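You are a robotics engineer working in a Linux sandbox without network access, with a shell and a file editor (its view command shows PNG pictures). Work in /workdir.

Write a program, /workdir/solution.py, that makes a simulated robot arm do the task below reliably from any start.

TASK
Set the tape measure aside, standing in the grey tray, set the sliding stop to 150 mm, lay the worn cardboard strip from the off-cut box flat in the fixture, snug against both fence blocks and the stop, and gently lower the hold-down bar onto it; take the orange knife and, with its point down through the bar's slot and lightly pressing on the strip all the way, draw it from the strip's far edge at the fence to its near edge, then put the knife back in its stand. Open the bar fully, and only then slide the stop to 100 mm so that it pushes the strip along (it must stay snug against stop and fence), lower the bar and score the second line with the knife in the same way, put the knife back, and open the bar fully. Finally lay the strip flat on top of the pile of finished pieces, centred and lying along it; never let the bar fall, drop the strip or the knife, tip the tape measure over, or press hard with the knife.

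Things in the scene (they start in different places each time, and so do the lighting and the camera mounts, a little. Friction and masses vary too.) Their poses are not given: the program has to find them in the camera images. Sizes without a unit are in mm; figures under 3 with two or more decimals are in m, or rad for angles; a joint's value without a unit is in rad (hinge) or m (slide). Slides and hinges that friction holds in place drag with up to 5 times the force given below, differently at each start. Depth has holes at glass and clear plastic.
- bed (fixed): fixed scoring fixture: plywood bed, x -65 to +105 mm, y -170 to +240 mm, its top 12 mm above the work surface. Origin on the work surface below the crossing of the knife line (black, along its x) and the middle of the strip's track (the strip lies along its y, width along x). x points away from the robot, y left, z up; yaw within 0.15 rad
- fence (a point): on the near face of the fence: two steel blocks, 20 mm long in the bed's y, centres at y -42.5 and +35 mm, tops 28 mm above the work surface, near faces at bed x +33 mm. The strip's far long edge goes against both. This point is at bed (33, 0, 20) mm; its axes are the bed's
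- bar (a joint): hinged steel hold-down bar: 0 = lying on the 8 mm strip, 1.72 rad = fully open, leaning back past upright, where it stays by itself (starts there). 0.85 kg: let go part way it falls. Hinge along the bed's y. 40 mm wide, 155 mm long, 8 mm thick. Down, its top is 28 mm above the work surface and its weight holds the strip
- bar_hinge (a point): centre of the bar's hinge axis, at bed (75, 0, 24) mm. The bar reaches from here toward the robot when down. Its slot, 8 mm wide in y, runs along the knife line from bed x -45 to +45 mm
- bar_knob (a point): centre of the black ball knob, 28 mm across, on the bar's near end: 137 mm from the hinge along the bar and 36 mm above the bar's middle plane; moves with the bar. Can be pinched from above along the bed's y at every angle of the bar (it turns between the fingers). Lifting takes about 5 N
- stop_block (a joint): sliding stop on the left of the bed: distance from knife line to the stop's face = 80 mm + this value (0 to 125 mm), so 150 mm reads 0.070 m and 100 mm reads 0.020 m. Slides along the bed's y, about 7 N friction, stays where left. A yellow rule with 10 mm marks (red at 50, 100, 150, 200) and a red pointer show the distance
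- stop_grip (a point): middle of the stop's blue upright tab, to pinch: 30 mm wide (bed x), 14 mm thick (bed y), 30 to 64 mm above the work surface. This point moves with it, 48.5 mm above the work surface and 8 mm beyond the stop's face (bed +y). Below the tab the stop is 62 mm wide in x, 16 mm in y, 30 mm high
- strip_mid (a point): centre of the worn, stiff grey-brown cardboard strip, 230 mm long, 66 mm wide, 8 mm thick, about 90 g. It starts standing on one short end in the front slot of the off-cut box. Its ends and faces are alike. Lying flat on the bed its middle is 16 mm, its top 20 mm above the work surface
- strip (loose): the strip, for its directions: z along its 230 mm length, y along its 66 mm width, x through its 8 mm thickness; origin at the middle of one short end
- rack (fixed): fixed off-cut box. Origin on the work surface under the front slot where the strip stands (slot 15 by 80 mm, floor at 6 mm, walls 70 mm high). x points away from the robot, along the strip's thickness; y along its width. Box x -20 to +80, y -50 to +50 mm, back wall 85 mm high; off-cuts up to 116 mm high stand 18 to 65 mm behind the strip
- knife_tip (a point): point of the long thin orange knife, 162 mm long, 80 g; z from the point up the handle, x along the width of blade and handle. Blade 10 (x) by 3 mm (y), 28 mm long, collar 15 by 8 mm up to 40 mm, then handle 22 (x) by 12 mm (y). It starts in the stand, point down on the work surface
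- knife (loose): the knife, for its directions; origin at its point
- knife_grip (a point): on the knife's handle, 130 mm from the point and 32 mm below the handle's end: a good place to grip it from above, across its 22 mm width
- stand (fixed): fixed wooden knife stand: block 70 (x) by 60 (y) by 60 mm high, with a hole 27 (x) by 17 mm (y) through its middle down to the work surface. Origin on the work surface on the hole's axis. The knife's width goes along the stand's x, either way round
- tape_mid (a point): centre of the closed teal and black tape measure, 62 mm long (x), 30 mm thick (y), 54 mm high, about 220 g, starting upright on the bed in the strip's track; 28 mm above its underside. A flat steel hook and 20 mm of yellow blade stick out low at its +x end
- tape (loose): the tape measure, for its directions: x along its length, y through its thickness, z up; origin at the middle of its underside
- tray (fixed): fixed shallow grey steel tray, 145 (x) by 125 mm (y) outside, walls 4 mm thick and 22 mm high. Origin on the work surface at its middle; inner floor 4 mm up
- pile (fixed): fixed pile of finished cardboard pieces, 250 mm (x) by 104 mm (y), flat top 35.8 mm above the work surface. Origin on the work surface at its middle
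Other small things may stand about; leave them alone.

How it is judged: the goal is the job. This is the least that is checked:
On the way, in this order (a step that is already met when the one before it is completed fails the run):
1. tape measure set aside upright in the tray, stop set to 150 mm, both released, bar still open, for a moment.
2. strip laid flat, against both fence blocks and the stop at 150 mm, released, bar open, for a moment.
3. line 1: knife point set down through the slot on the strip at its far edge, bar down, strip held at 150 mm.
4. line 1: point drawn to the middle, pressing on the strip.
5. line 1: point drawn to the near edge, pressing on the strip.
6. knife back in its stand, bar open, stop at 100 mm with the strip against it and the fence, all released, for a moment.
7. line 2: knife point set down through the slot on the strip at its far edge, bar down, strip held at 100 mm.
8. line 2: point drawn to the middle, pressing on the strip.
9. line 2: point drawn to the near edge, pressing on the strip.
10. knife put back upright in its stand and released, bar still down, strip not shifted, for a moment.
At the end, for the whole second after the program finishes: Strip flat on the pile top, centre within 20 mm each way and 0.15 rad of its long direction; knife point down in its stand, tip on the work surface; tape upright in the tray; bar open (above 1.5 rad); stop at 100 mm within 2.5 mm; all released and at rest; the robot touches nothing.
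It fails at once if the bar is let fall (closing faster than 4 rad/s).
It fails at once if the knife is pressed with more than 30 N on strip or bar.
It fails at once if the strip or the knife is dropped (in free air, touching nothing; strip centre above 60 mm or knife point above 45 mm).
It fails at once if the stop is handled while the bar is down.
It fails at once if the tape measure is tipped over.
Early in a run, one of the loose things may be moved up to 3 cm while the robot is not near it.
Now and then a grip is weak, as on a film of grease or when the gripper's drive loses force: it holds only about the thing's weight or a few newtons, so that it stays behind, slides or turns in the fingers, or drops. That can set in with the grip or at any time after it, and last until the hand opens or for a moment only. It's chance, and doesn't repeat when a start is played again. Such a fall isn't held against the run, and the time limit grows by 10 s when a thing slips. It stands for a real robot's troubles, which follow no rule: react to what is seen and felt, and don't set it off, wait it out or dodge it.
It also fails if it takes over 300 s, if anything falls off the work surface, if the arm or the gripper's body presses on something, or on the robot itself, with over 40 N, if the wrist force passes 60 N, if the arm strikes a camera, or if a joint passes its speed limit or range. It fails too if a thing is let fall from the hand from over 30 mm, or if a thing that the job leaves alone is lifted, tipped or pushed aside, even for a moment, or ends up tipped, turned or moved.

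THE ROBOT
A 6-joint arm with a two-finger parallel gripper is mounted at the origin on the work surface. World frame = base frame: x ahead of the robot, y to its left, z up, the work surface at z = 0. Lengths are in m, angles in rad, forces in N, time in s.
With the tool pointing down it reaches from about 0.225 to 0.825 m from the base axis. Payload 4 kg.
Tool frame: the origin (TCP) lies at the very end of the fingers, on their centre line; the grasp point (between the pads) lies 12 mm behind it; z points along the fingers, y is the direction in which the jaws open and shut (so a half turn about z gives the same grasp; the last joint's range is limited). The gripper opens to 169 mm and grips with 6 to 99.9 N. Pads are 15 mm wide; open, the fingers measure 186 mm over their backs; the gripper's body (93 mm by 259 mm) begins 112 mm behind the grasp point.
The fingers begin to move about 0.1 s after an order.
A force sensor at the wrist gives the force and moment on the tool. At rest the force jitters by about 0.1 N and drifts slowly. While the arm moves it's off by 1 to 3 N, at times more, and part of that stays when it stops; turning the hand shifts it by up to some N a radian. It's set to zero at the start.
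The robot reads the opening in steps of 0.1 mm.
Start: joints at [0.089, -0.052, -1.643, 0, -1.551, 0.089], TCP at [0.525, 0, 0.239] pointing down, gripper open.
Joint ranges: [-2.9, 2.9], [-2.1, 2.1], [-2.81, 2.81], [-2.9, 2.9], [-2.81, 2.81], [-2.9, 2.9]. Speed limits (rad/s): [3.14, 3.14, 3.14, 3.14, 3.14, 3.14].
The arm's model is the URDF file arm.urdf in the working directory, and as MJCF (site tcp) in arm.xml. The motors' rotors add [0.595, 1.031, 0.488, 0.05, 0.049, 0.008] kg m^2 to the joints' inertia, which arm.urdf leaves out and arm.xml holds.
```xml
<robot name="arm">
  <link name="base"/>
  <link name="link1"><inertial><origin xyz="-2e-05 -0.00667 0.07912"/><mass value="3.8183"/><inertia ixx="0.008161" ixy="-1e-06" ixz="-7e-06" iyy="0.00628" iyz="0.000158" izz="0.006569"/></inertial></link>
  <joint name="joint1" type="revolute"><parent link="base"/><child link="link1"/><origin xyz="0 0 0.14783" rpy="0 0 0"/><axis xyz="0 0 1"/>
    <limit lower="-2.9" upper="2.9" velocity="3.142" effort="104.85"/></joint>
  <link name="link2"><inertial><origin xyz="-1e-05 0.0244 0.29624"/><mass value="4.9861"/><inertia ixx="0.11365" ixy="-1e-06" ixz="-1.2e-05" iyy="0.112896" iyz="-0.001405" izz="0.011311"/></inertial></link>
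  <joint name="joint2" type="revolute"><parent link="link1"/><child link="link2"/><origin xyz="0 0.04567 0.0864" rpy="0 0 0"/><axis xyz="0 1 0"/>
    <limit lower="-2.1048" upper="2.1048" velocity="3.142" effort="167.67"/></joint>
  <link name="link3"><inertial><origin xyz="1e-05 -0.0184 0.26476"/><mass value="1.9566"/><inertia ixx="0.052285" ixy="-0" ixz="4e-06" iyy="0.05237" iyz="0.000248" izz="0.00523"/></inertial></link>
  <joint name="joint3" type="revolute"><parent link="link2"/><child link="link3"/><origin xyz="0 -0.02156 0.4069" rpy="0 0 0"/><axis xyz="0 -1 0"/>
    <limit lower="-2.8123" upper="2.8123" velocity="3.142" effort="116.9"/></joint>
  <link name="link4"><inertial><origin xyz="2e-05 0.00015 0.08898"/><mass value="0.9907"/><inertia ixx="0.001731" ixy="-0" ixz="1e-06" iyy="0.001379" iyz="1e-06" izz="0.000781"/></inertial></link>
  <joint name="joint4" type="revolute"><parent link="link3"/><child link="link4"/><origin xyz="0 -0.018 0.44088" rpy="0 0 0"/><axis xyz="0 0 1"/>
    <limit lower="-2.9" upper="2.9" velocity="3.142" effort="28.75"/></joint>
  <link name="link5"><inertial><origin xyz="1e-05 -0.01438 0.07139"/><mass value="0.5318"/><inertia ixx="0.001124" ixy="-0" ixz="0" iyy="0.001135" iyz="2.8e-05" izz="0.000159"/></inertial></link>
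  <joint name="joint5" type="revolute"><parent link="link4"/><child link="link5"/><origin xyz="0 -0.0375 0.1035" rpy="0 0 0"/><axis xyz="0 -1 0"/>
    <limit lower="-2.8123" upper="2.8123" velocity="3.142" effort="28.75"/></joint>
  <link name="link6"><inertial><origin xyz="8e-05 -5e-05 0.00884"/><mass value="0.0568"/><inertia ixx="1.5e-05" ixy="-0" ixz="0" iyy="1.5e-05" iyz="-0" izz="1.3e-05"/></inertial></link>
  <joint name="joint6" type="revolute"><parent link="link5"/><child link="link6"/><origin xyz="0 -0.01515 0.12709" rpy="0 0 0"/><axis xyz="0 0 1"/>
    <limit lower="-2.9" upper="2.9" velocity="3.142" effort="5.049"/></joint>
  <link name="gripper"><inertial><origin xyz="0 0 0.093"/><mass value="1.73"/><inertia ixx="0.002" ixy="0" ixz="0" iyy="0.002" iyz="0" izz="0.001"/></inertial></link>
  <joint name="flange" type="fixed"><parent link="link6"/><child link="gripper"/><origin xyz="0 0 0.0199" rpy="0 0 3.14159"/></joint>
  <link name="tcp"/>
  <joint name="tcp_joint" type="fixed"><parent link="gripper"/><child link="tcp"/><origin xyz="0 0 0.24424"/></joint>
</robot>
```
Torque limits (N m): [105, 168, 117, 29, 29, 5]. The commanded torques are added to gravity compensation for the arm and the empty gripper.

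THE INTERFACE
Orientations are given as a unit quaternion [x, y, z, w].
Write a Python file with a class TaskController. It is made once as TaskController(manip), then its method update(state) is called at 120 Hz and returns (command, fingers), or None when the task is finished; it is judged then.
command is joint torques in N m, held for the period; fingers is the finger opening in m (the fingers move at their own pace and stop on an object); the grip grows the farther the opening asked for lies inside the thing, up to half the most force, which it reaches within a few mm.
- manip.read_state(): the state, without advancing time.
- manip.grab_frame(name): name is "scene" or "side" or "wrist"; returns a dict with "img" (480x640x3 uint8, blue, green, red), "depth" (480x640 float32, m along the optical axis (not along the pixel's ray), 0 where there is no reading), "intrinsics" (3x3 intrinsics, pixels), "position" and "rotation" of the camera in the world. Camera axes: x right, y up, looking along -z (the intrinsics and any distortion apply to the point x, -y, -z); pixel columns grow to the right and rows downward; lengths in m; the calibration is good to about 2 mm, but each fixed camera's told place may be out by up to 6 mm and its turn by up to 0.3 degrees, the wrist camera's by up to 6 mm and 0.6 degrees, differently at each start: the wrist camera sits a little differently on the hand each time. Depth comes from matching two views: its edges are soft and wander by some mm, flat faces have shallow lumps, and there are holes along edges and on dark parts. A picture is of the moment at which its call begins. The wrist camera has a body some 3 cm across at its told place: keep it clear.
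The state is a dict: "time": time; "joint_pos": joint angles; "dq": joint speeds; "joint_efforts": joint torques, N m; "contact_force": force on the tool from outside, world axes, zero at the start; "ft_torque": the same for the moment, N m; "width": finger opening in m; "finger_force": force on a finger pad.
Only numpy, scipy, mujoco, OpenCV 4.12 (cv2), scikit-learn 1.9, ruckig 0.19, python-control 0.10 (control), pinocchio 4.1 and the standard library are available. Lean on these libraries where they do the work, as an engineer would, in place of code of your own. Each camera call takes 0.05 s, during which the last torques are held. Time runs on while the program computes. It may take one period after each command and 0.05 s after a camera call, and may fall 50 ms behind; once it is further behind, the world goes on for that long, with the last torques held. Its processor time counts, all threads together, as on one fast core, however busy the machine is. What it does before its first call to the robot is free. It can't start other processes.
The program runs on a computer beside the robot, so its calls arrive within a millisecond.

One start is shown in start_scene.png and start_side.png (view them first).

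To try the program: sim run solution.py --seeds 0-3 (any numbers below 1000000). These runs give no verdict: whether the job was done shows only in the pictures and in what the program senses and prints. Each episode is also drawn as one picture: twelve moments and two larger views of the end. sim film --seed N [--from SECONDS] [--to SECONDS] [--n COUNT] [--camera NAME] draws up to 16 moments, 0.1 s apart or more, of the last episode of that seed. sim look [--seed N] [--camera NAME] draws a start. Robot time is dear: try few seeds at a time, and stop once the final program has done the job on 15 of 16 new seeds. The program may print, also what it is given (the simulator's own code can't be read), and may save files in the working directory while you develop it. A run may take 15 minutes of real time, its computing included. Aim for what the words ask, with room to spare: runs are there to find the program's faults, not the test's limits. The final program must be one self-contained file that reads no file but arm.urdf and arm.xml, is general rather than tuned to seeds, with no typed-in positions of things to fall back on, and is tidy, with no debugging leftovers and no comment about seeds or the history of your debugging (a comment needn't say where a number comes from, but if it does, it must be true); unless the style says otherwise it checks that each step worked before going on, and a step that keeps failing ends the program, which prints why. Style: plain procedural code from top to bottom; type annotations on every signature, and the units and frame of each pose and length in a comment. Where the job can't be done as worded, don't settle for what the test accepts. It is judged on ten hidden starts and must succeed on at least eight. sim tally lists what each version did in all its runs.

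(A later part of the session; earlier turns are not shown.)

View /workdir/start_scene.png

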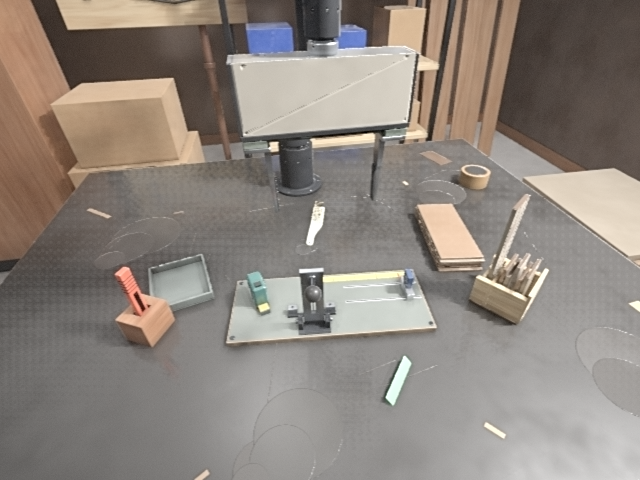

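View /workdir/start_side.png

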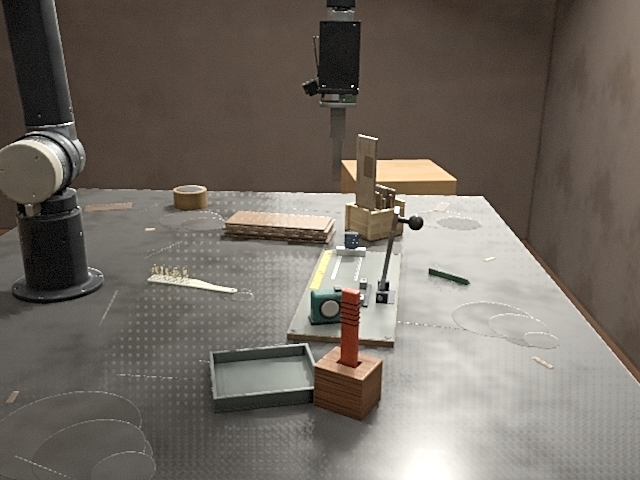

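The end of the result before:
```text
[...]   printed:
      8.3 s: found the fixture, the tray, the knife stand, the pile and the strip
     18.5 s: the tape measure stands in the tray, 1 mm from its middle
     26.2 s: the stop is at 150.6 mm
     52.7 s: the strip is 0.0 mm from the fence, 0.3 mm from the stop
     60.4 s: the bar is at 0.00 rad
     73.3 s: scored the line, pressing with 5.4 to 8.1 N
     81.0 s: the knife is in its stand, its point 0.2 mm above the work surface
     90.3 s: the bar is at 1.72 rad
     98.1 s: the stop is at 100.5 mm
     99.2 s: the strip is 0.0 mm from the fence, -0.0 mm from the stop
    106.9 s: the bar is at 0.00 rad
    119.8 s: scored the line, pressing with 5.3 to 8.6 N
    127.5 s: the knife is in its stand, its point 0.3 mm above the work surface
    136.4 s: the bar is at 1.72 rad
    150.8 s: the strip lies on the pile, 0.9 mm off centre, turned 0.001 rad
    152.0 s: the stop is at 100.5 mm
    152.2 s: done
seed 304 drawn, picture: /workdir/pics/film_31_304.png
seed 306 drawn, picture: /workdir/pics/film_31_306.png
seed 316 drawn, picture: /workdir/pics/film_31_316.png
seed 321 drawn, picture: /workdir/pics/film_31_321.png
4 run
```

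```bash
cd /workdir && sim film --seed 316 --from 19 --to 34 --n 16;  sim film --seed 316 --from 19 --to 34 --n 16 --camera wrist
cat > dev/fg.py <<'E'
import sys; sys.path.insert(0,'/workdir/dev')
from faults import *
def job(robot):
    scene=yield from S.survey(robot)
    ss=S.see_stop
    def see(v,b):
        r=ss(v,b);print('face',r);return r
    S.see_stop=see
    S.ATTEMPTS=2
    yield from S.set_stop(robot,scene,.15)
TaskController=make([],job)
E
sim run dev/fg.py --seeds 316; cat dev/plot.py
```

```text
picture: /workdir/pics/part_6_316.png
picture: /workdir/pics/part_7_316.png
seed 316: ran (29.06 s, 0.62 s of it while the program computed)
  peaks (forces smoothed over 0.04 s; joint_speed as a share of its limit): {'wrist_N': 15.89, 'joint_speed': 0.68}
  printed:
    /workdir/dev/data/r28921_53bc
      8.2 s: found the fixture, the tray, the knife stand, the pile and the strip
    face 0.19446850104891197
    face 0.1513297773490843
    face 0.1515502363493859
     27.8 s: giving up: the stop would not go to 150 mm
seed 316 drawn, picture: /workdir/pics/film_32_316.png
1 run
import sys,glob,pickle; sys.path.insert(0,'.')
from solution import *
import matplotlib; matplotlib.use('Agg'); import matplotlib.pyplot as plt
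d=glob.glob('dev/data/*'+sys.argv[1])[0];L=np.fromfile(d+'/log.bin');L=L[:len(L)//34*34].reshape(-1,34)
t0,t1=(float(sys.argv[2]),float(sys.argv[3])) if len(sys.argv)>2 else (0,999)
L=L[(L[:,0]>=t0)&(L[:,0]<=t1)];t=L[:,0]
P=np.array([forward(q)[:3,3] for q in L[:,1:7]]);R=np.array([forward(q)[:3,3] for q in L[:,7:13]])
fig,ax=plt.subplots(6,1,figsize=(20,14),sharex=True)
ax[0].plot(t,P);ax[1].plot(t,(R-P)*1e3);ax[2].plot(t,L[:,19:22]);ax[3].plot(t,L[:,22:25]);ax[4].plot(t,L[:,25]*1e3);ax[5].plot(t,L[:,27])
for a,n in zip(ax,'pos err force torque width finger'.split()):a.grid();a.set_ylabel(n)
plt.tight_layout();plt.savefig('pics/d.png')
```

View /workdir/pics/part_7_316.png

```bash
cd /workdir && python dev/plot.py 53bc 9 28; python - <<'E'
import sys; sys.path.insert(0,'dev')
from lib import *
sc=scene_of('53bc');L=np.fromfile(glob.glob('dev/data/*53bc')[0]+'/log.bin');L=L[:len(L)//34*34].reshape(-1,34)
for l in L[::12]:
    if l[25]<0.0335 and l[0]>9:
        T=inverse(sc.bed)@forward(l[1:7]);R=inverse(sc.bed)@forward(l[7:13])
        print(round(l[0],2),(T[:3,3]*1e3).round(2),round(R[1,3]*1e3-8,2),T[:3,2].round(3),l[19:22].round(1),round(l[25]*1e3,1),round(l[27]))
E
```

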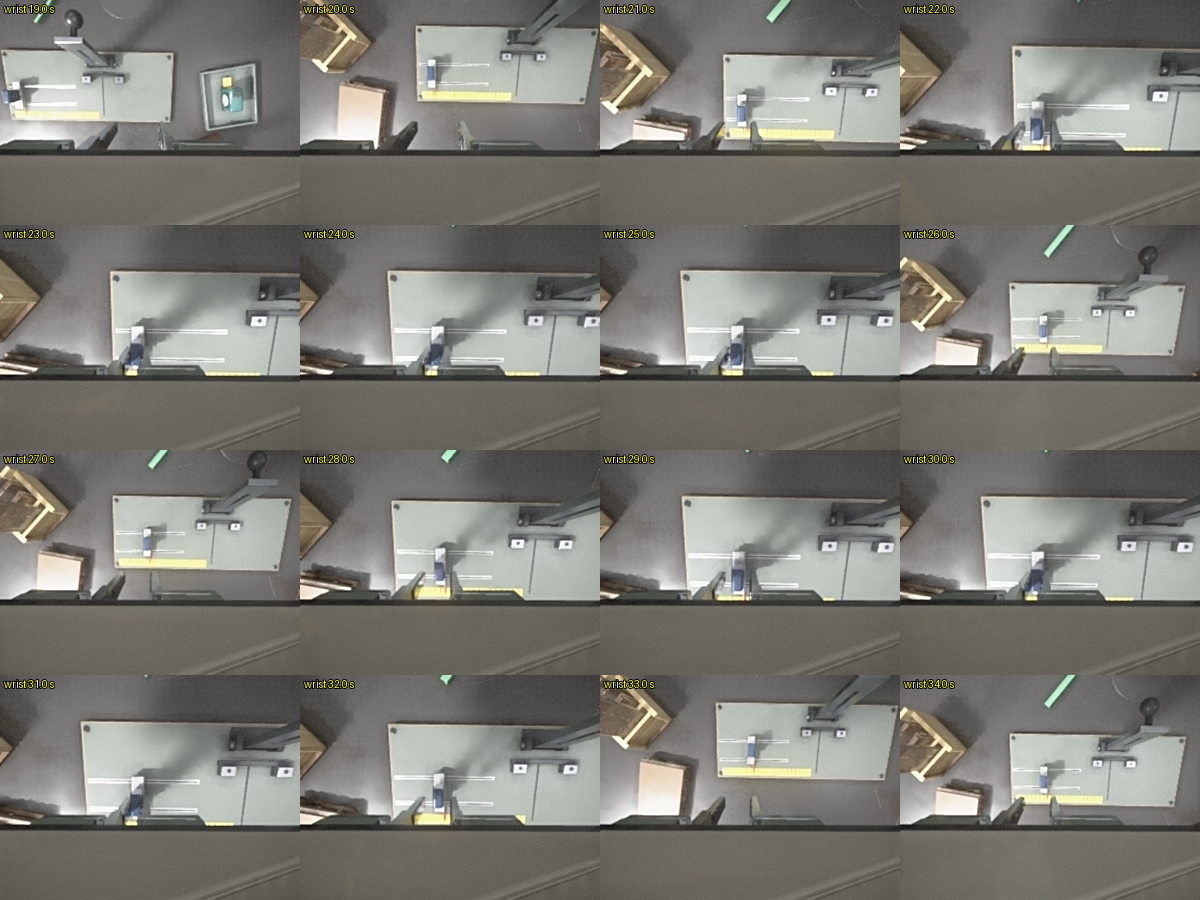

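```text
  0.0 s: found the fixture, the tray, the knife stand, the pile and the strip
11.72 [  0.16 202.52  36.7 ] 194.47 [ 0. -0. -1.] [-0.  -0.1  1. ] 31.1 0
11.82 [  0.15 202.19  36.75] 194.47 [ 0. -0. -1.] [ 0.1 -1.7  1.5] 13.8 51
11.92 [  0.13 202.19  36.71] 194.44 [ 0.  0. -1.] [-0.4  0.7  1.6] 13.8 50
12.02 [  0.17 202.13  36.7 ] 193.59 [ 0.     0.001 -1.   ] [-1.5  3.5  4.8] 13.8 50
12.12 [  0.23 202.09  36.77] 191.69 [ 0.001  0.004 -1.   ] [-2.7  7.6  4.6] 13.8 50
12.22 [  0.14 201.78  36.73] 190.21 [ 0.001  0.005 -1.   ] [-0.  11.7  2.9] 13.8 50
12.32 [  0.1  200.23  36.7 ] 188.9 [ 0.001  0.005 -1.   ] [ 0.  11.9  3.3] 13.8 50
12.42 [  0.11 197.64  36.75] 187.29 [ 0.001  0.004 -1.   ] [-1.1 11.9  4.7] 13.8 50
12.52 [ -0.02 194.11  36.69] 185.01 [ 0.     0.002 -1.   ] [-1.4 11.7  6. ] 13.8 50
12.62 [ -0.04 190.69  36.71] 182.23 [ 0.     0.001 -1.   ] [-2.  11.9  6.9] 13.8 50
12.72 [ -0.07 187.51  36.71] 179.28 [-0.     0.001 -1.   ] [-2.2 11.3  7.1] 13.8 50
12.82 [ -0.17 184.45  36.72] 176.26 [-0.     0.001 -1.   ] [-2.4 11.4  6.7] 13.8 50
12.92 [ -0.19 181.44  36.72] 173.22 [-0.     0.001 -1.   ] [-2.2 11.9  6.6] 13.8 50
13.02 [ -0.28 178.36  36.72] 170.19 [-0.001  0.001 -1.   ] [-2.3 11.6  7.3] 13.8 50
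13.12 [ -0.35 175.28  36.67] 167.15 [-0.001  0.001 -1.   ] [-2.4 11.7  7.2] 13.8 50
13.22 [ -0.43 172.3   36.69] 164.11 [-0.001  0.001 -1.   ] [-1.9 11.   7. ] 13.8 50
13.32 [ -0.42 169.25  36.73] 161.07 [-0.001  0.001 -1.   ] [-2.5 11.3  7.7] 13.8 50
13.42 [ -0.48 166.22  36.75] 158.03 [-0.001  0.001 -1.   ] [-2.4 11.2  7.7] 13.8 50
13.52 [ -0.56 163.22  36.7 ] 155.18 [-0.001  0.    -1.   ] [-2.6 11.   7.9] 13.8 50
13.62 [ -0.58 161.29  36.72] 153.2 [-0.002  0.    -1.   ] [-3.2 11.2  8.9] 13.8 50
13.72 [ -0.61 160.05  36.72] 151.88 [-0.002  0.    -1.   ] [-3.6 11.5  9.4] 13.8 50
13.82 [ -0.64 159.22  36.68] 151.0 [-0.002  0.    -1.   ] [-3.8 12.1  9.6] 13.8 50
13.92 [ -0.68 158.62  36.65] 150.41 [-0.002  0.    -1.   ] [-3.7 11.4 10. ] 13.8 50
14.02 [ -0.67 158.35  36.66] 150.03 [-0.002  0.    -1.   ] [-3.6 11.6 10. ] 13.8 50
14.12 [ -0.66 158.4   36.73] 150.19 [-0.002  0.001 -1.   ] [-0.5  1.2  7.9] 13.8 50
14.22 [ -0.73 158.33  36.66] 150.19 [-0.002  0.001 -1.   ] [-0.6  1.9  8. ] 13.8 50
14.32 [ -0.79 158.22  36.34] 150.19 [-0.002  0.001 -1.   ] [ 0.2 -0.1 -1.5] 17.9 0
14.42 [ -0.67 157.67  36.57] 150.19 [-0.002  0.001 -1.   ] [ 0.3 -0.2  1.7] 31.5 0
18.38 [  0.17 159.33  36.75] 151.33 [ 0. -0. -1.] [-0.  -0.7  0.6] 28.5 0
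18.48 [  0.2  158.55  36.77] 151.33 [ 0. -0. -1.] [-0.1 -0.9  0.9] 13.8 50
18.58 [  0.19 158.58  36.79] 151.25 [ 0.    -0.001 -1.   ] [-0.  -1.1  0.4] 13.8 50
18.68 [  0.18 158.56  36.76] 150.61 [ 0. -0. -1.] [-0.2 -0.3  1. ] 13.8 50
18.77 [  0.17 158.54  36.72] 150.16 [ 0.  0. -1.] [-0.7  1.5  3.1] 13.8 50
18.88 [  0.2  158.52  36.77] 149.85 [ 0.     0.001 -1.   ] [-1.   2.8  3.9] 13.8 50
18.98 [  0.18 158.5   36.71] 149.7 [ 0.     0.001 -1.   ] [-1.2  3.4  5.4] 13.8 50
19.08 [  0.2  158.49  36.73] 149.7 [ 0.     0.001 -1.   ] [-1.3  3.5  5.4] 13.8 50
19.18 [  0.21 158.49  36.73] 149.7 [ 0.     0.001 -1.   ] [-1.4  3.9  5.8] 13.8 50
19.27 [  0.18 158.48  36.72] 149.7 [ 0.     0.001 -1.   ] [-1.6  4.3  6.4] 13.8 50
19.38 [  0.22 158.5   36.74] 149.7 [ 0.     0.001 -1.   ] [-1.7  4.8  7.1] 13.8 50
19.48 [  0.16 158.47  36.7 ] 149.7 [ 0.     0.001 -1.   ] [-1.9  5.6  7. ] 13.8 50
19.58 [  0.26 158.46  36.78] 149.7 [ 0.     0.001 -1.   ] [-2.1  6.1  6.9] 13.8 50
19.68 [  0.21 158.48  36.72] 149.7 [ 0.     0.001 -1.   ] [-2.2  6.2  7. ] 13.8 50
19.77 [  0.22 158.42  36.72] 149.7 [ 0.     0.001 -1.   ] [-2.3  6.8  7.1] 13.8 50
19.88 [  0.21 158.46  36.71] 149.7 [ 0.     0.001 -1.   ] [-2.3  7.4  7.5] 13.8 50
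19.98 [  0.23 158.45  36.74] 149.7 [ 0.     0.001 -1.   ] [-2.5  7.9  7.4] 13.8 50
20.08 [  0.28 158.42  36.78] 149.7 [ 0.     0.001 -1.   ] [-2.7  8.6  7.5] 13.8 50
20.18 [  0.19 158.4   36.69] 149.7 [ 0.     0.001 -1.   ] [-2.6  9.3  7.3] 13.8 50
20.27 [  0.22 158.42  36.72] 149.7 [ 0.     0.001 -1.   ] [-2.7  9.6  7.2] 13.8 50
20.38 [  0.2  158.35  36.69] 149.7 [ 0.     0.001 -1.   ] [-2.7 10.4  7.2] 13.8 50
20.48 [  0.23 158.35  36.74] 149.7 [ 0.     0.001 -1.   ] [-2.7 10.9  7.3] 13.8 50
20.58 [  0.24 158.38  36.74] 149.7 [ 0.     0.001 -1.   ] [-2.9 11.6  7.2] 13.8 50
20.68 [  0.26 158.26  36.77] 149.7 [ 0.     0.001 -1.   ] [-2.9 11.3  6.9] 13.8 50
20.78 [  0.18 158.35  36.71] 150.2 [ 0.     0.001 -1.   ] [-0.4  1.8  6.4] 13.8 50
20.88 [  0.17 158.35  36.71] 150.2 [ 0.     0.001 -1.   ] [-0.1  1.7  6.5] 13.8 50
20.98 [ -0.39 157.96  36.53] 150.2 [-0.001  0.001 -1.   ] [-0.5 -0.2 -0.6] 20.8 0
21.08 [  0.08 157.59  36.66] 150.2 [-0.     0.001 -1.   ] [-0.2 -0.3  1.9] 32.3 0
25.02 [  0.2  159.49  36.82] 151.55 [ 0. -0. -1.] [-0.2 -0.1  0.7] 27.0 0
25.12 [  0.18 158.58  36.79] 151.55 [-0.     0.001 -1.   ] [-0.9  2.1  2.6] 13.8 50
25.22 [  0.13 158.62  36.75] 151.43 [-0. -0. -1.] [ 0.4 -1.8  1.5] 13.8 50
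25.32 [  0.2  158.59  36.81] 150.72 [ 0. -0. -1.] [-0.1  0.1  1.9] 13.8 50
25.42 [  0.13 158.57  36.75] 150.23 [-0. -0. -1.] [-0.1  0.3  3.9] 13.8 50
25.52 [  0.17 158.56  36.73] 149.9 [-0.  0. -1.] [-0.7  1.8  5.1] 13.8 50
25.62 [  0.14 158.56  36.76] 149.7 [-0.  0. -1.] [-0.9  3.1  6.1] 13.8 50
25.72 [  0.19 158.52  36.78] 149.7 [ 0.     0.001 -1.   ] [-1.   3.1  6. ] 13.8 50
25.82 [  0.25 158.53  36.81] 149.7 [ 0.     0.001 -1.   ] [-1.2  3.8  7.2] 13.8 50
25.92 [  0.14 158.56  36.7 ] 149.7 [ 0.     0.001 -1.   ] [-1.2  4.2  7.3] 13.8 50
26.02 [  0.16 158.5   36.7 ] 149.7 [ 0.     0.001 -1.   ] [-1.4  4.8  7.3] 13.8 50
26.12 [  0.22 158.53  36.78] 149.7 [ 0.     0.001 -1.   ] [-1.6  5.1  7.6] 13.8 50
26.22 [  0.18 158.55  36.75] 149.7 [ 0.     0.001 -1.   ] [-1.8  5.7  7.9] 13.8 50
26.32 [  0.14 158.5   36.74] 149.7 [ 0.     0.001 -1.   ] [-2.   6.2  7.7] 13.8 50
26.42 [  0.22 158.46  36.76] 149.7 [ 0.     0.001 -1.   ] [-2.   7.   7.8] 13.8 50
26.52 [  0.2  158.48  36.77] 149.7 [ 0.     0.001 -1.   ] [-2.1  7.4  8.1] 13.8 50
26.62 [  0.2  158.44  36.73] 149.7 [ 0.     0.001 -1.   ] [-2.2  7.8  8. ] 13.8 50
26.72 [  0.21 158.45  36.75] 149.7 [ 0.     0.001 -1.   ] [-2.3  8.5  8.1] 13.8 50
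26.82 [  0.18 158.44  36.75] 149.7 [ 0.     0.001 -1.   ] [-2.4  8.8  7.8] 13.8 50
26.92 [  0.2  158.41  36.72] 149.7 [ 0.     0.001 -1.   ] [-2.7  9.5  8. ] 13.8 50
27.02 [  0.19 158.45  36.75] 149.7 [ 0.     0.001 -1.   ] [-2.7 10.2  7.6] 13.8 50
27.12 [  0.21 158.42  36.74] 149.7 [ 0.     0.001 -1.   ] [-2.6 10.7  7.7] 13.8 50
27.22 [  0.22 158.42  36.74] 149.7 [ 0.     0.001 -1.   ] [-2.7 11.5  7.7] 13.8 50
27.32 [  0.2  158.28  36.77] 149.7 [ 0.     0.001 -1.   ] [-2.7 11.4  7.5] 13.8 50
27.42 [  0.11 158.39  36.71] 150.18 [ 0.     0.001 -1.   ] [0.2 1.4 6.8] 13.8 50
27.52 [  0.17 158.37  36.76] 150.18 [ 0.     0.001 -1.   ] [-0.   1.7  6.6] 13.8 50
27.62 [ -0.31 158.07  36.46] 150.18 [-0.001  0.001 -1.   ] [-0.5  0.4 -1.1] 19.3 0
27.72 [ -0.09 157.57  36.66] 150.18 [-0.001  0.001 -1.   ] [ 0.1 -0.4  2.2] 31.9 0
```

```bash
cd /workdir && cat > dev/t9.py <<'E'
from lib import *
def ortho(f,v,bed,z,x0,x1,y0,y1,s=.0001):
    X,Y=np.meshgrid(np.arange(x1,x0,-s),np.arange(y1,y0,-s),indexing='ij')
    p=transform(inverse(v.camera)@bed,np.stack([X,Y,X*0+z],-1));K=v.intrinsics
    return cv2.remap(f['img'],(K[0,2]-K[0,0]*p[...,0]/p[...,2]).astype(np.float32),(K[1,2]+K[1,1]*p[...,1]/p[...,2]).astype(np.float32),cv2.INTER_CUBIC)
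rows=[]
for r in ('53bc','0fcd','3bea','ac8e','f5fe'):
    sc=scene_of(r);row=[]
    for n in frames(r)[7:]:
        f=pickle.load(open(n,'rb'));T=inverse(sc.bed)@forward(f['q'])
        if abs(T[2,3]-.2)<.002 and abs(T[0,3]+.071)<.003 and abs(T[1,3]-.176)<.003:
            v=develop(f,f['mount']);s=see_stop(v,sc.bed)
            if abs(s-.15)<.003:
                im=ortho(f,v,sc.bed,.0125,-.068,.02,.125,.175,.0002);cv2.putText(im,f'{r} {s*1e3:.1f}',(5,20),0,.6,(0,0,255),2)
                cv2.line(im,(125,430),(125,440),(255,0,0),1);rows.append(im[:440,:250]);print(r,f['t'],s,(inverse(sc.bed)@v.camera)[:3,3])
cv2.imwrite('pics/a.png',np.hstack(rows))
E
python dev/t9.py | grep -v found
```

View /workdir/pics/a.png

```text
53bc 15.9833 0.1513297773490843 [-0.0052  0.1588  0.42  ]
53bc 22.625 0.1515502363493859 [-0.0052  0.1588  0.42  ]
0fcd 26.6333 0.15012247640650356 [-0.0012  0.1626  0.4234]
3bea 34.6917 0.1499905229940005 [-0.0023  0.1581  0.4295]
ac8e 26.55 0.14981388147482425 [0.0042 0.1585 0.4252]
f5fe 26.1 0.15002129634701117 [-0.0024  0.158   0.4295]
```

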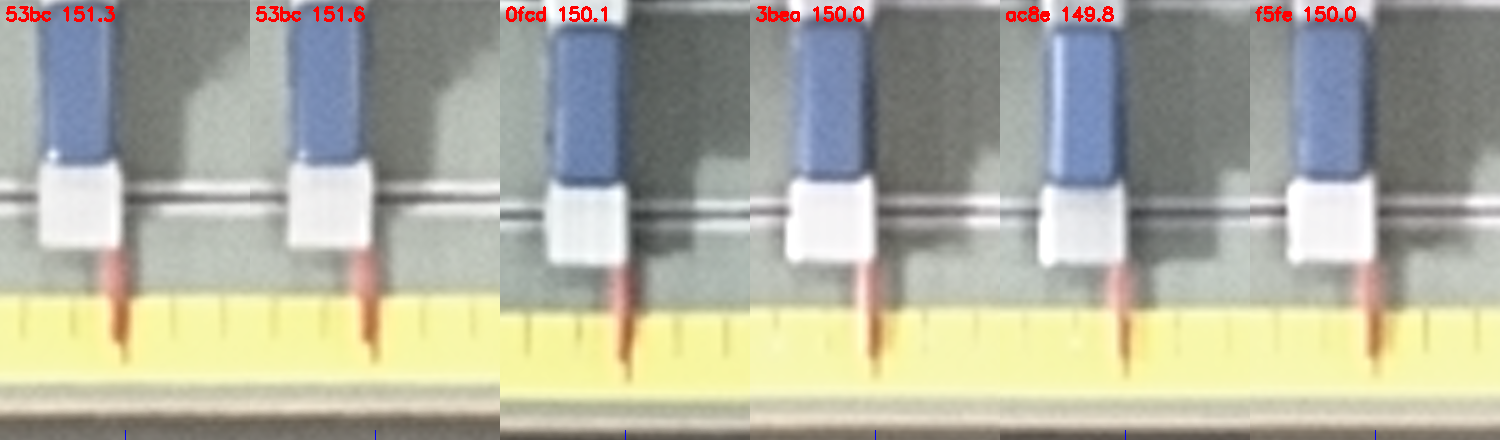

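```bash
cd /workdir && cat > dev/t10.py <<'E'
from lib import *
import solution
def ortho(f,cam,bed,z,x0,x1,y0,y1,s):
    X,Y=np.meshgrid(np.arange(x1,x0,-s),np.arange(y1,y0,-s),indexing='ij')
    p=transform(inverse(cam)@bed,np.stack([X,Y,X*0+z],-1));K=np.array(f['intrinsics'])
    u,w=(K[0,2]-K[0,0]*p[...,0]/p[...,2]).astype(np.float32),(K[1,2]+K[1,1]*p[...,1]/p[...,2]).astype(np.float32)
    return u,w
r=sys.argv[1];sc=scene_of(r);F=[pickle.load(open(n,'rb')) for n in frames(r)];mount=F[7]['mount'];print('mount',br(mount),'bed',br(sc.bed))
fig,ax=plt.subplots(4,2,figsize=(20,18))
mid=sc.bed@at(*BED_MIDDLE)
for a,f in zip(ax,F[2:5]+[F[int(sys.argv[2])]]):
    v=develop(f,mount);u,w=ortho(f,v.camera,sc.bed,.012,-.1,.14,-.21,.28,.0005)
    ex=(.28,-.21,-.1,.14)
    a[0].imshow(cv2.remap(f['img'],u,w,cv2.INTER_CUBIC)[...,::-1],extent=ex)
    a[1].imshow(cv2.remap(v.points[...,2],u,w,cv2.INTER_LINEAR),extent=ex,vmin=-.004,vmax=.016,cmap='turbo')
    e,n=trace_outline(v,mid,BED_SIZE,.012,0,.008);m=outline_misfit(e,n,mid,BED_SIZE);l=transform(inverse(sc.bed),e)
    print(f['t'],[(tuple(k),int((n==k).all(1).sum()),round(float(np.median(m[(n==k).all(1)]))*1e3,2)) for k in np.unique(n,axis=0).astype(int).tolist()])
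    for b in a: b.plot([-.17,.24,.24,-.17,-.17],[-.065,-.065,.105,.105,-.065],'r',lw=.5);b.plot(l[:,1],l[:,0],'k.',ms=2)
plt.tight_layout();plt.savefig('pics/a.png',dpi=80)
E
python dev/t10.py 0fcd 12 | grep -v found;python dev/t10.py 53bc 8 | grep -v found
```

View /workdir/pics/a.png

```text
mount [-4.3, -1.5, -2.6, -0.7, 2.6, -15.7] bed [535.4, -10.3, 0.0, 0.0, 0.0, -4.1]
1.425 [((-1, 0), 70, -0.17), ((0, -1), 70, -0.5), ((0, 1), 70, -0.5), ((1, 0), 59, -0.17)]
2.9333 [((-1, 0), 67, -0.17), ((1, 0), 55, -0.17)]
5.2083 [((-1, 0), 62, -0.17), ((0, -1), 70, -0.17), ((1, 0), 51, -0.17)]
20.1417 [((-1, 0), 70, 0.83), ((0, -1), 50, -0.33), ((0, 1), 70, -0.5), ((1, 0), 54, -1.17)]
mount [-0.5, -4.6, -6.6, 2.6, 3.1, 22.1] bed [550.3, -42.4, 0.0, 0.0, 0.0, 24.5]
1.3333 [((-1, 0), 70, -0.17), ((0, -1), 70, -0.83), ((0, 1), 65, -0.83), ((1, 0), 59, -0.17)]
2.8417 [((-1, 0), 65, -0.5), ((1, 0), 54, -0.5)]
5.1167 [((-1, 0), 60, -0.5), ((0, -1), 70, -0.0), ((1, 0), 50, -0.5)]
15.9833 [((-1, 0), 70, -2.83), ((0, -1), 39, -1.83), ((0, 1), 70, -0.17), ((1, 0), 55, 1.83)]
```

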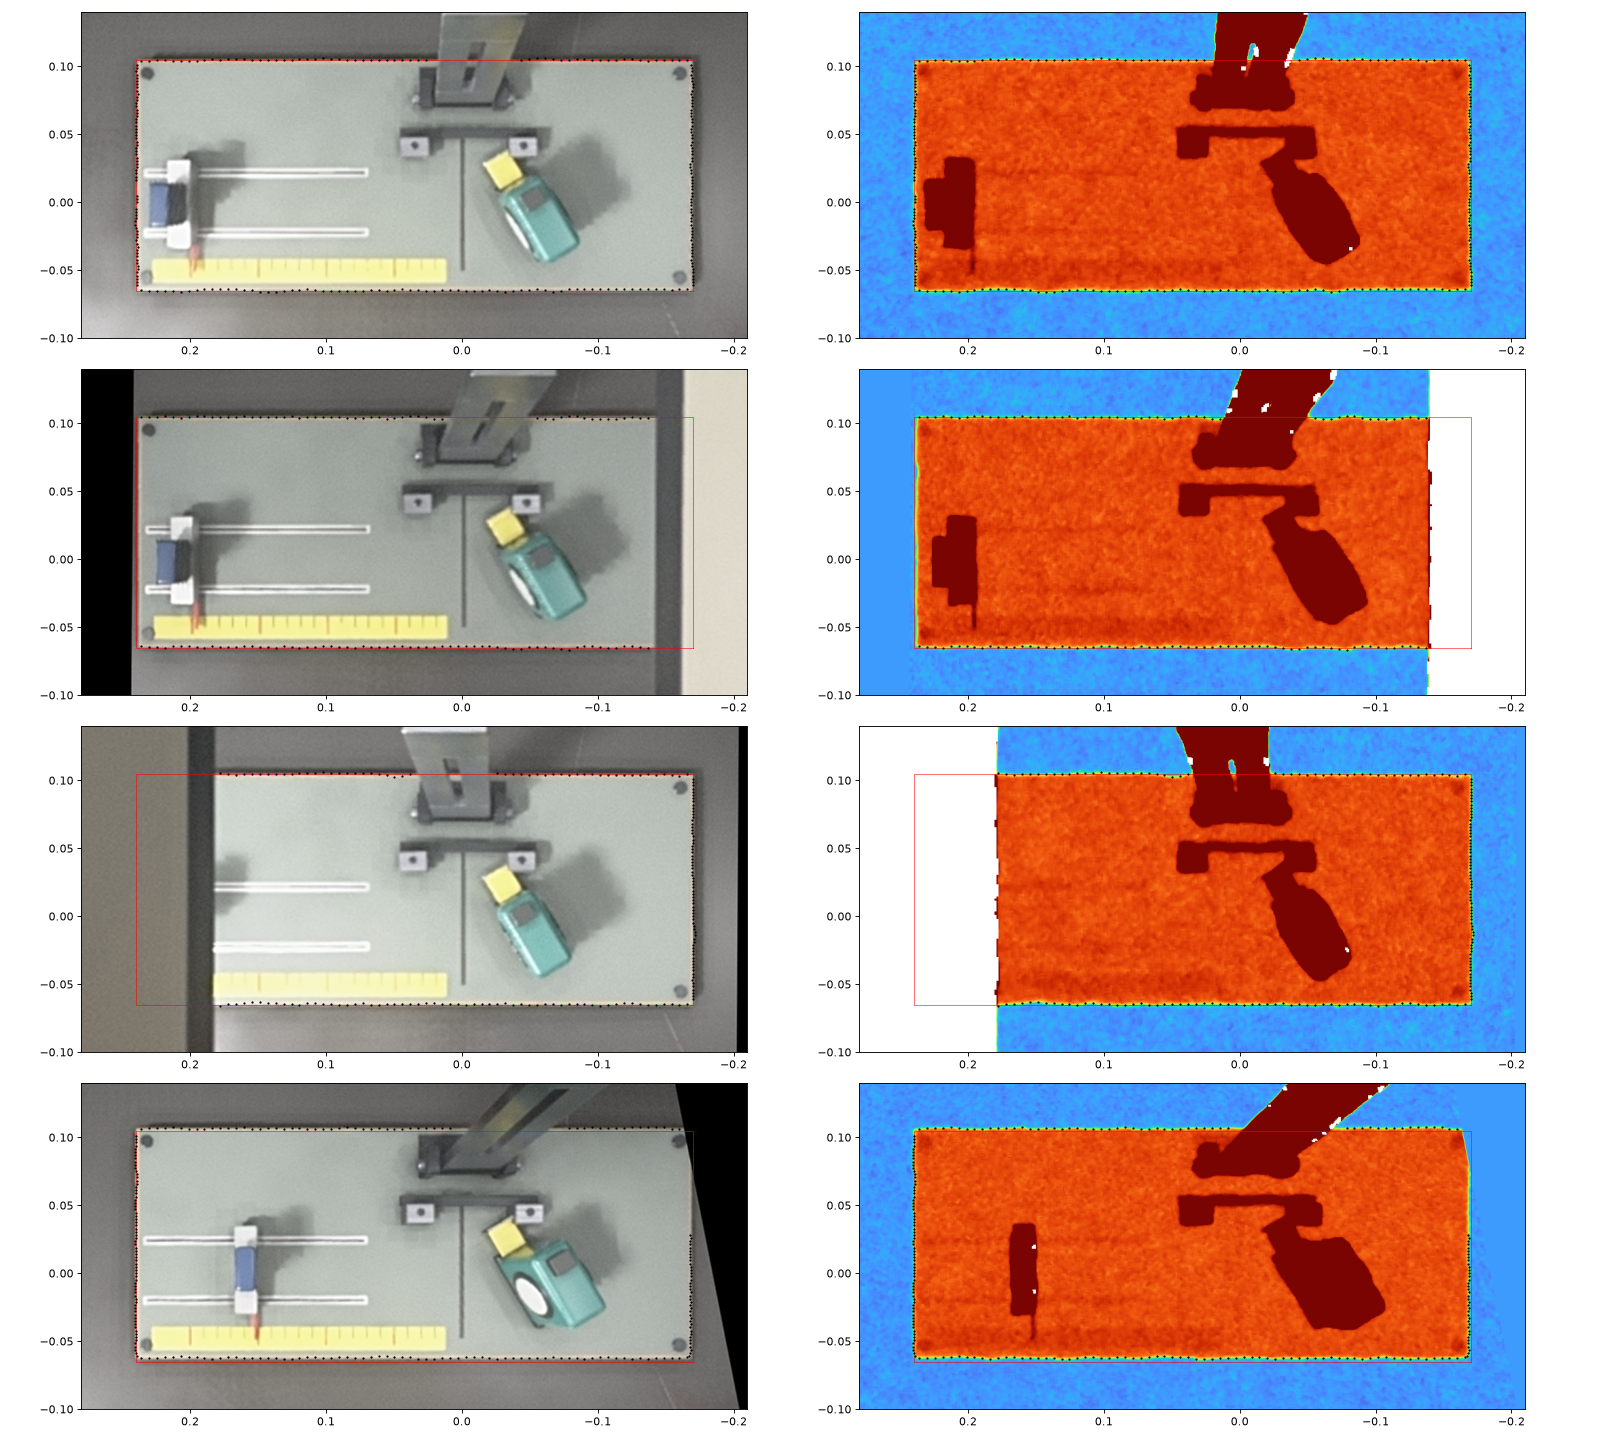

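```bash
cd /workdir && cat > dev/t11.py <<'E'
from lib import *
for r in sys.argv[1:]:
    F=[pickle.load(open(n,'rb')) for n in frames(r)];sc=scene_of(r);mid=sc.bed@at(*BED_MIDDLE)
    def cam(f): return inverse(sc.bed)@develop(f,np.eye(4)).camera
    D=[f for f in F[7:] if abs(forward(f['q'])[2,2]+1)<.001 and .195<forward(f['q'])[2,3]<.22 and abs(heading(inverse(sc.bed)@forward(f['q'])))<.05 and np.abs(cam(f)[:2,3]).max()<.2]
    ys=np.array([cam(f)[1,3] for f in D]);ex=[D[ys.argmax()],D[ys.argmin()]];print(r,'extra at y',ys.max().round(3),ys.min().round(3))
    for use in (F[2:5],F[2:5]+ex,F[3:5]+ex):
        m,bed=calibrate([develop(f,np.eye(4)) for f in use],mid);o=[];st=[]
        for f,y in zip(D,ys):
            v=develop(f,m);b=fit_block(v,bed@at(*BED_MIDDLE),BED_SIZE,.012,0,.008)
            if b is not None: d=inverse(bed@at(*BED_MIDDLE))@b;o.append([d[0,3],d[1,3],heading(d)])
            if y>.1: st.append(round(see_stop(v,bed)*1e3,1))
        o=np.array(o)*1e3;print('   mount',br(m),'bed',br(bed)[:2]+br(bed)[5:],'max dev',np.abs(o).max(0).round(1),'mean',o.mean(0).round(1),st)
E
python dev/t11.py 53bc 0fcd 3bea ac8e f5fe 9ee8 998d f7d3 adba 0fa7 46f1 060c | grep -v found
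```

```text
53bc extra at y 0.158 0.158
   mount [-0.5, -4.6, -6.6, 2.6, 3.1, 21.9] bed [550.3, -42.4, 24.4] max dev [2.4 0.4 0.6] mean [ 2.4  0.4 -0.4] [194.5, 151.3, 151.5]
   mount [0.2, -4.2, -6.5, 2.7, 7.1, 2.5] bed [550.0, -42.9, 4.4] max dev [0.1 0.1 0.3] mean [ 0.  -0.1 -0.3] [194.0, 150.8, 151.1]
   mount [0.8, -3.1, -6.2, 2.7, 9.0, -6.9] bed [549.7, -43.5, -5.7] max dev [0.  0.  0.4] mean [-0.  -0.   0.4] [194.0, 150.9, 151.1]
0fcd extra at y 0.158 -0.04
   mount [-4.3, -1.5, -2.6, -0.7, 2.5, -15.3] bed [535.4, -10.3, -3.8] max dev [1.  0.5 1.8] mean [-0.2 -0.3 -1.6] [190.4, 150.1]
   mount [-4.6, -1.6, -2.6, -0.6, 1.0, -8.2] bed [535.5, -10.2, 2.8] max dev [0.1 0.3 1.1] mean [-0.  -0.1 -0.8] [190.6, 150.3]
   mount [-4.6, -1.6, -2.6, -0.6, 1.0, -8.3] bed [535.5, -10.3, 2.5] max dev [0.1 0.2 1. ] mean [ 0.  -0.1 -0.7] [190.7, 150.4]
3bea extra at y 0.158 -0.095
   mount [0.0, -3.7, 3.4, 3.4, -0.5, -5.8] bed [547.7, -27.2, -125.9] max dev [0.3 0.3 1.6] mean [ 0.1  0.1 -0.2] [181.7, 150.0, 150.2, 100.3, 100.6]
   mount [0.1, -3.7, 3.3, 3.5, -0.4, -6.0] bed [547.8, -27.1, -125.9] max dev [0.2 0.2 1.7] mean [ 0.1  0.  -0.3] [181.6, 149.9, 150.1, 100.2, 100.6]
   mount [0.1, -3.8, 3.3, 3.6, -0.4, -6.0] bed [547.8, -27.1, -125.8] max dev [0.3 0.2 1.9] mean [ 0.1 -0.  -0.4] [181.5, 149.9, 150.1, 100.2, 100.5]
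ac8e extra at y 0.158 -0.04
   mount [-0.3, 3.4, 0.4, 0.2, 4.0, 2.9] bed [520.5, -34.6, -125.7] max dev [0.5 0.4 2.5] mean [ 0.  -0.1  0.5] [190.4, 149.8, 150.0, 99.8, 99.8]
   mount [-0.4, 3.4, 0.4, 0.2, 3.4, 5.8] bed [520.6, -34.7, -122.6] max dev [0.4 0.3 2.4] mean [-0.  -0.   0.4] [190.6, 149.9, 150.2, 100.0, 100.0]
   mount [-0.4, 3.4, 0.4, 0.2, 3.4, 5.7] bed [520.5, -34.7, -122.6] max dev [0.5 0.3 2.2] mean [0.1 0.  0.3] [190.6, 150.0, 150.2, 100.0, 100.0]
f5fe extra at y 0.158 -0.04
   mount [0.1, -3.8, 3.3, 3.5, -0.6, -5.4] bed [547.7, -27.2, -125.4] max dev [0.1 0.3 1.6] mean [-0.   0.  -0.4] [181.5, 150.0, 150.2, 100.2, 100.5]
   mount [0.1, -3.8, 3.3, 3.4, -0.5, -5.5] bed [547.7, -27.2, -125.3] max dev [0.1 0.3 1.7] mean [-0.   0.  -0.6] [181.5, 150.0, 150.2, 100.2, 100.5]
   mount [0.1, -3.8, 3.3, 3.5, -0.6, -5.5] bed [547.7, -27.2, -125.2] max dev [0.1 0.2 1.8] mean [-0.   0.  -0.6] [181.5, 150.0, 150.2, 100.3, 100.5]
9ee8 extra at y 0.158 -0.04
   mount [-1.8, -5.6, 0.5, -0.0, -1.2, 8.3] bed [542.3, -16.8, -60.8] max dev [0.5 0.2 1.1] mean [-0.   0.1  0.3] [180.1, 150.8, 150.3, 100.7, 100.2]
   mount [-1.6, -5.6, 0.5, 0.0, -0.3, 4.5] bed [542.2, -16.7, -64.4] max dev [0.2 0.1 0.8] mean [ 0. -0. -0.] [179.9, 150.6, 150.2, 100.5, 100.1]
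   mount [-1.6, -5.6, 0.5, 0.1, -0.3, 4.4] bed [542.2, -16.7, -64.5] max dev [0.3 0.2 0.8] mean [ 0.  -0.1  0.1] [179.9, 150.6, 150.1, 100.5, 100.0]
998d extra at y 0.158 -0.04
   mount [2.7, -0.3, -3.8, 6.5, 4.8, -11.0] bed [535.2, -13.5, -87.9] max dev [0.8 0.7 1.8] mean [ 0.3 -0.3 -0.4] [191.6, 150.3, 149.7, 100.2, 100.6]
   mount [2.5, -0.4, -3.8, 6.6, 3.8, -6.4] bed [535.3, -13.6, -83.7] max dev [0.5 0.6 1.3] mean [ 0.1 -0.2  0. ] [191.8, 150.5, 149.9, 100.4, 100.7]
   mount [2.5, -0.4, -3.8, 6.6, 3.9, -6.6] bed [535.3, -13.5, -84.0] max dev [0.5 0.6 1.2] mean [ 0.2 -0.2  0.1] [191.7, 150.4, 149.9, 100.3, 100.7]
f7d3 extra at y 0.158 -0.04
   mount [-2.1, -0.3, -4.7, 3.9, -2.6, -2.3] bed [531.6, -33.0, -36.8] max dev [0.2 0.1 1.8] mean [-0.  0.  0.] [186.1, 150.3, 150.2, 100.4, 100.3]
   mount [-2.1, -0.2, -4.7, 3.8, -2.6, -2.2] bed [531.6, -33.0, -36.8] max dev [0.2 0.1 1.9] mean [-0.   0.   0.2] [186.1, 150.3, 150.1, 100.3, 100.3]
   mount [-2.1, -0.2, -4.7, 3.8, -2.6, -2.2] bed [531.6, -33.0, -36.9] max dev [0.2 0.1 2. ] mean [-0.  -0.   0.2] [186.1, 150.3, 150.1, 100.3, 100.2]
adba extra at y 0.158 -0.04
   mount [2.4, 0.7, -1.7, 2.2, 3.8, 6.0] bed [523.2, -10.4, 86.2] max dev [0.2 0.1 1.2] mean [ 0.1 -0.   0.3] [177.6, 150.5]
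   mount [2.4, 0.7, -1.7, 2.3, 3.6, 6.8] bed [523.2, -10.4, 87.0] max dev [0.2 0.1 1.1] mean [ 0.1 -0.   0.3] [177.6, 150.6]
   mount [2.4, 0.7, -1.7, 2.3, 3.7, 6.7] bed [523.2, -10.4, 87.1] max dev [0.2 0.1 1. ] mean [ 0.1 -0.   0.1] [177.6, 150.6]
0fa7 extra at y 0.158 -0.04
   mount [3.3, 0.8, 3.5, 0.7, -4.1, -3.9] bed [548.2, -37.6, -106.0] max dev [0.5 0.4 2.4] mean [-0.3 -0.2  0.5] [181.4, 150.6, 150.5]
   mount [3.2, 1.0, 3.5, 0.7, -4.1, -3.9] bed [548.1, -37.7, -105.5] max dev [0.3 0.3 1.8] mean [-0.2 -0.1 -0.1] [181.5, 150.7, 150.6]
   mount [3.2, 1.0, 3.5, 0.7, -4.1, -4.0] bed [548.1, -37.7, -105.2] max dev [0.3 0.2 1.8] mean [-0.1 -0.  -0.4] [181.5, 150.7, 150.6]
46f1 extra at y 0.158 -0.04
   mount [-2.1, 0.4, -3.1, -5.8, 1.6, 1.8] bed [515.4, -37.1, 38.5] max dev [0.4 0.2 1.7] mean [0.1 0.1 0.1] [197.6, 150.4, 150.0]
   mount [-2.1, 0.4, -3.0, -5.8, 2.1, -0.6] bed [515.3, -37.2, 36.2] max dev [0.2 0.2 1.8] mean [-0.  0.  0.] [197.5, 150.4, 149.9]
   mount [-2.1, 0.4, -3.0, -5.8, 2.1, -0.7] bed [515.3, -37.2, 36.2] max dev [0.1 0.2 1.8] mean [-0.  0. -0.] [197.5, 150.4, 149.9]
060c extra at y 0.18 -0.04
   mount [-0.4, 3.0, 1.8, 2.2, 9.0, -1.2] bed [515.1, -27.6, -145.5] max dev [0.8 0.4 1.8] mean [-0.  -0.1 -0.4] [185.1, 172.9, 150.5, 149.6, 100.6, 100.1]
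   mount [-0.5, 2.9, 1.8, 2.2, 8.4, 1.9] bed [515.1, -27.6, -142.4] max dev [0.4 0.2 1.7] mean [ 0.   0.1 -0.3] [185.3, 173.1, 150.7, 149.7, 100.8, 100.3]
   mount [-0.5, 3.0, 1.8, 2.2, 8.4, 1.7] bed [515.1, -27.6, -142.5] max dev [0.5 0.3 1.7] mean [ 0.1  0.1 -0.4] [185.3, 173.1, 150.7, 149.7, 100.8, 100.3]
```

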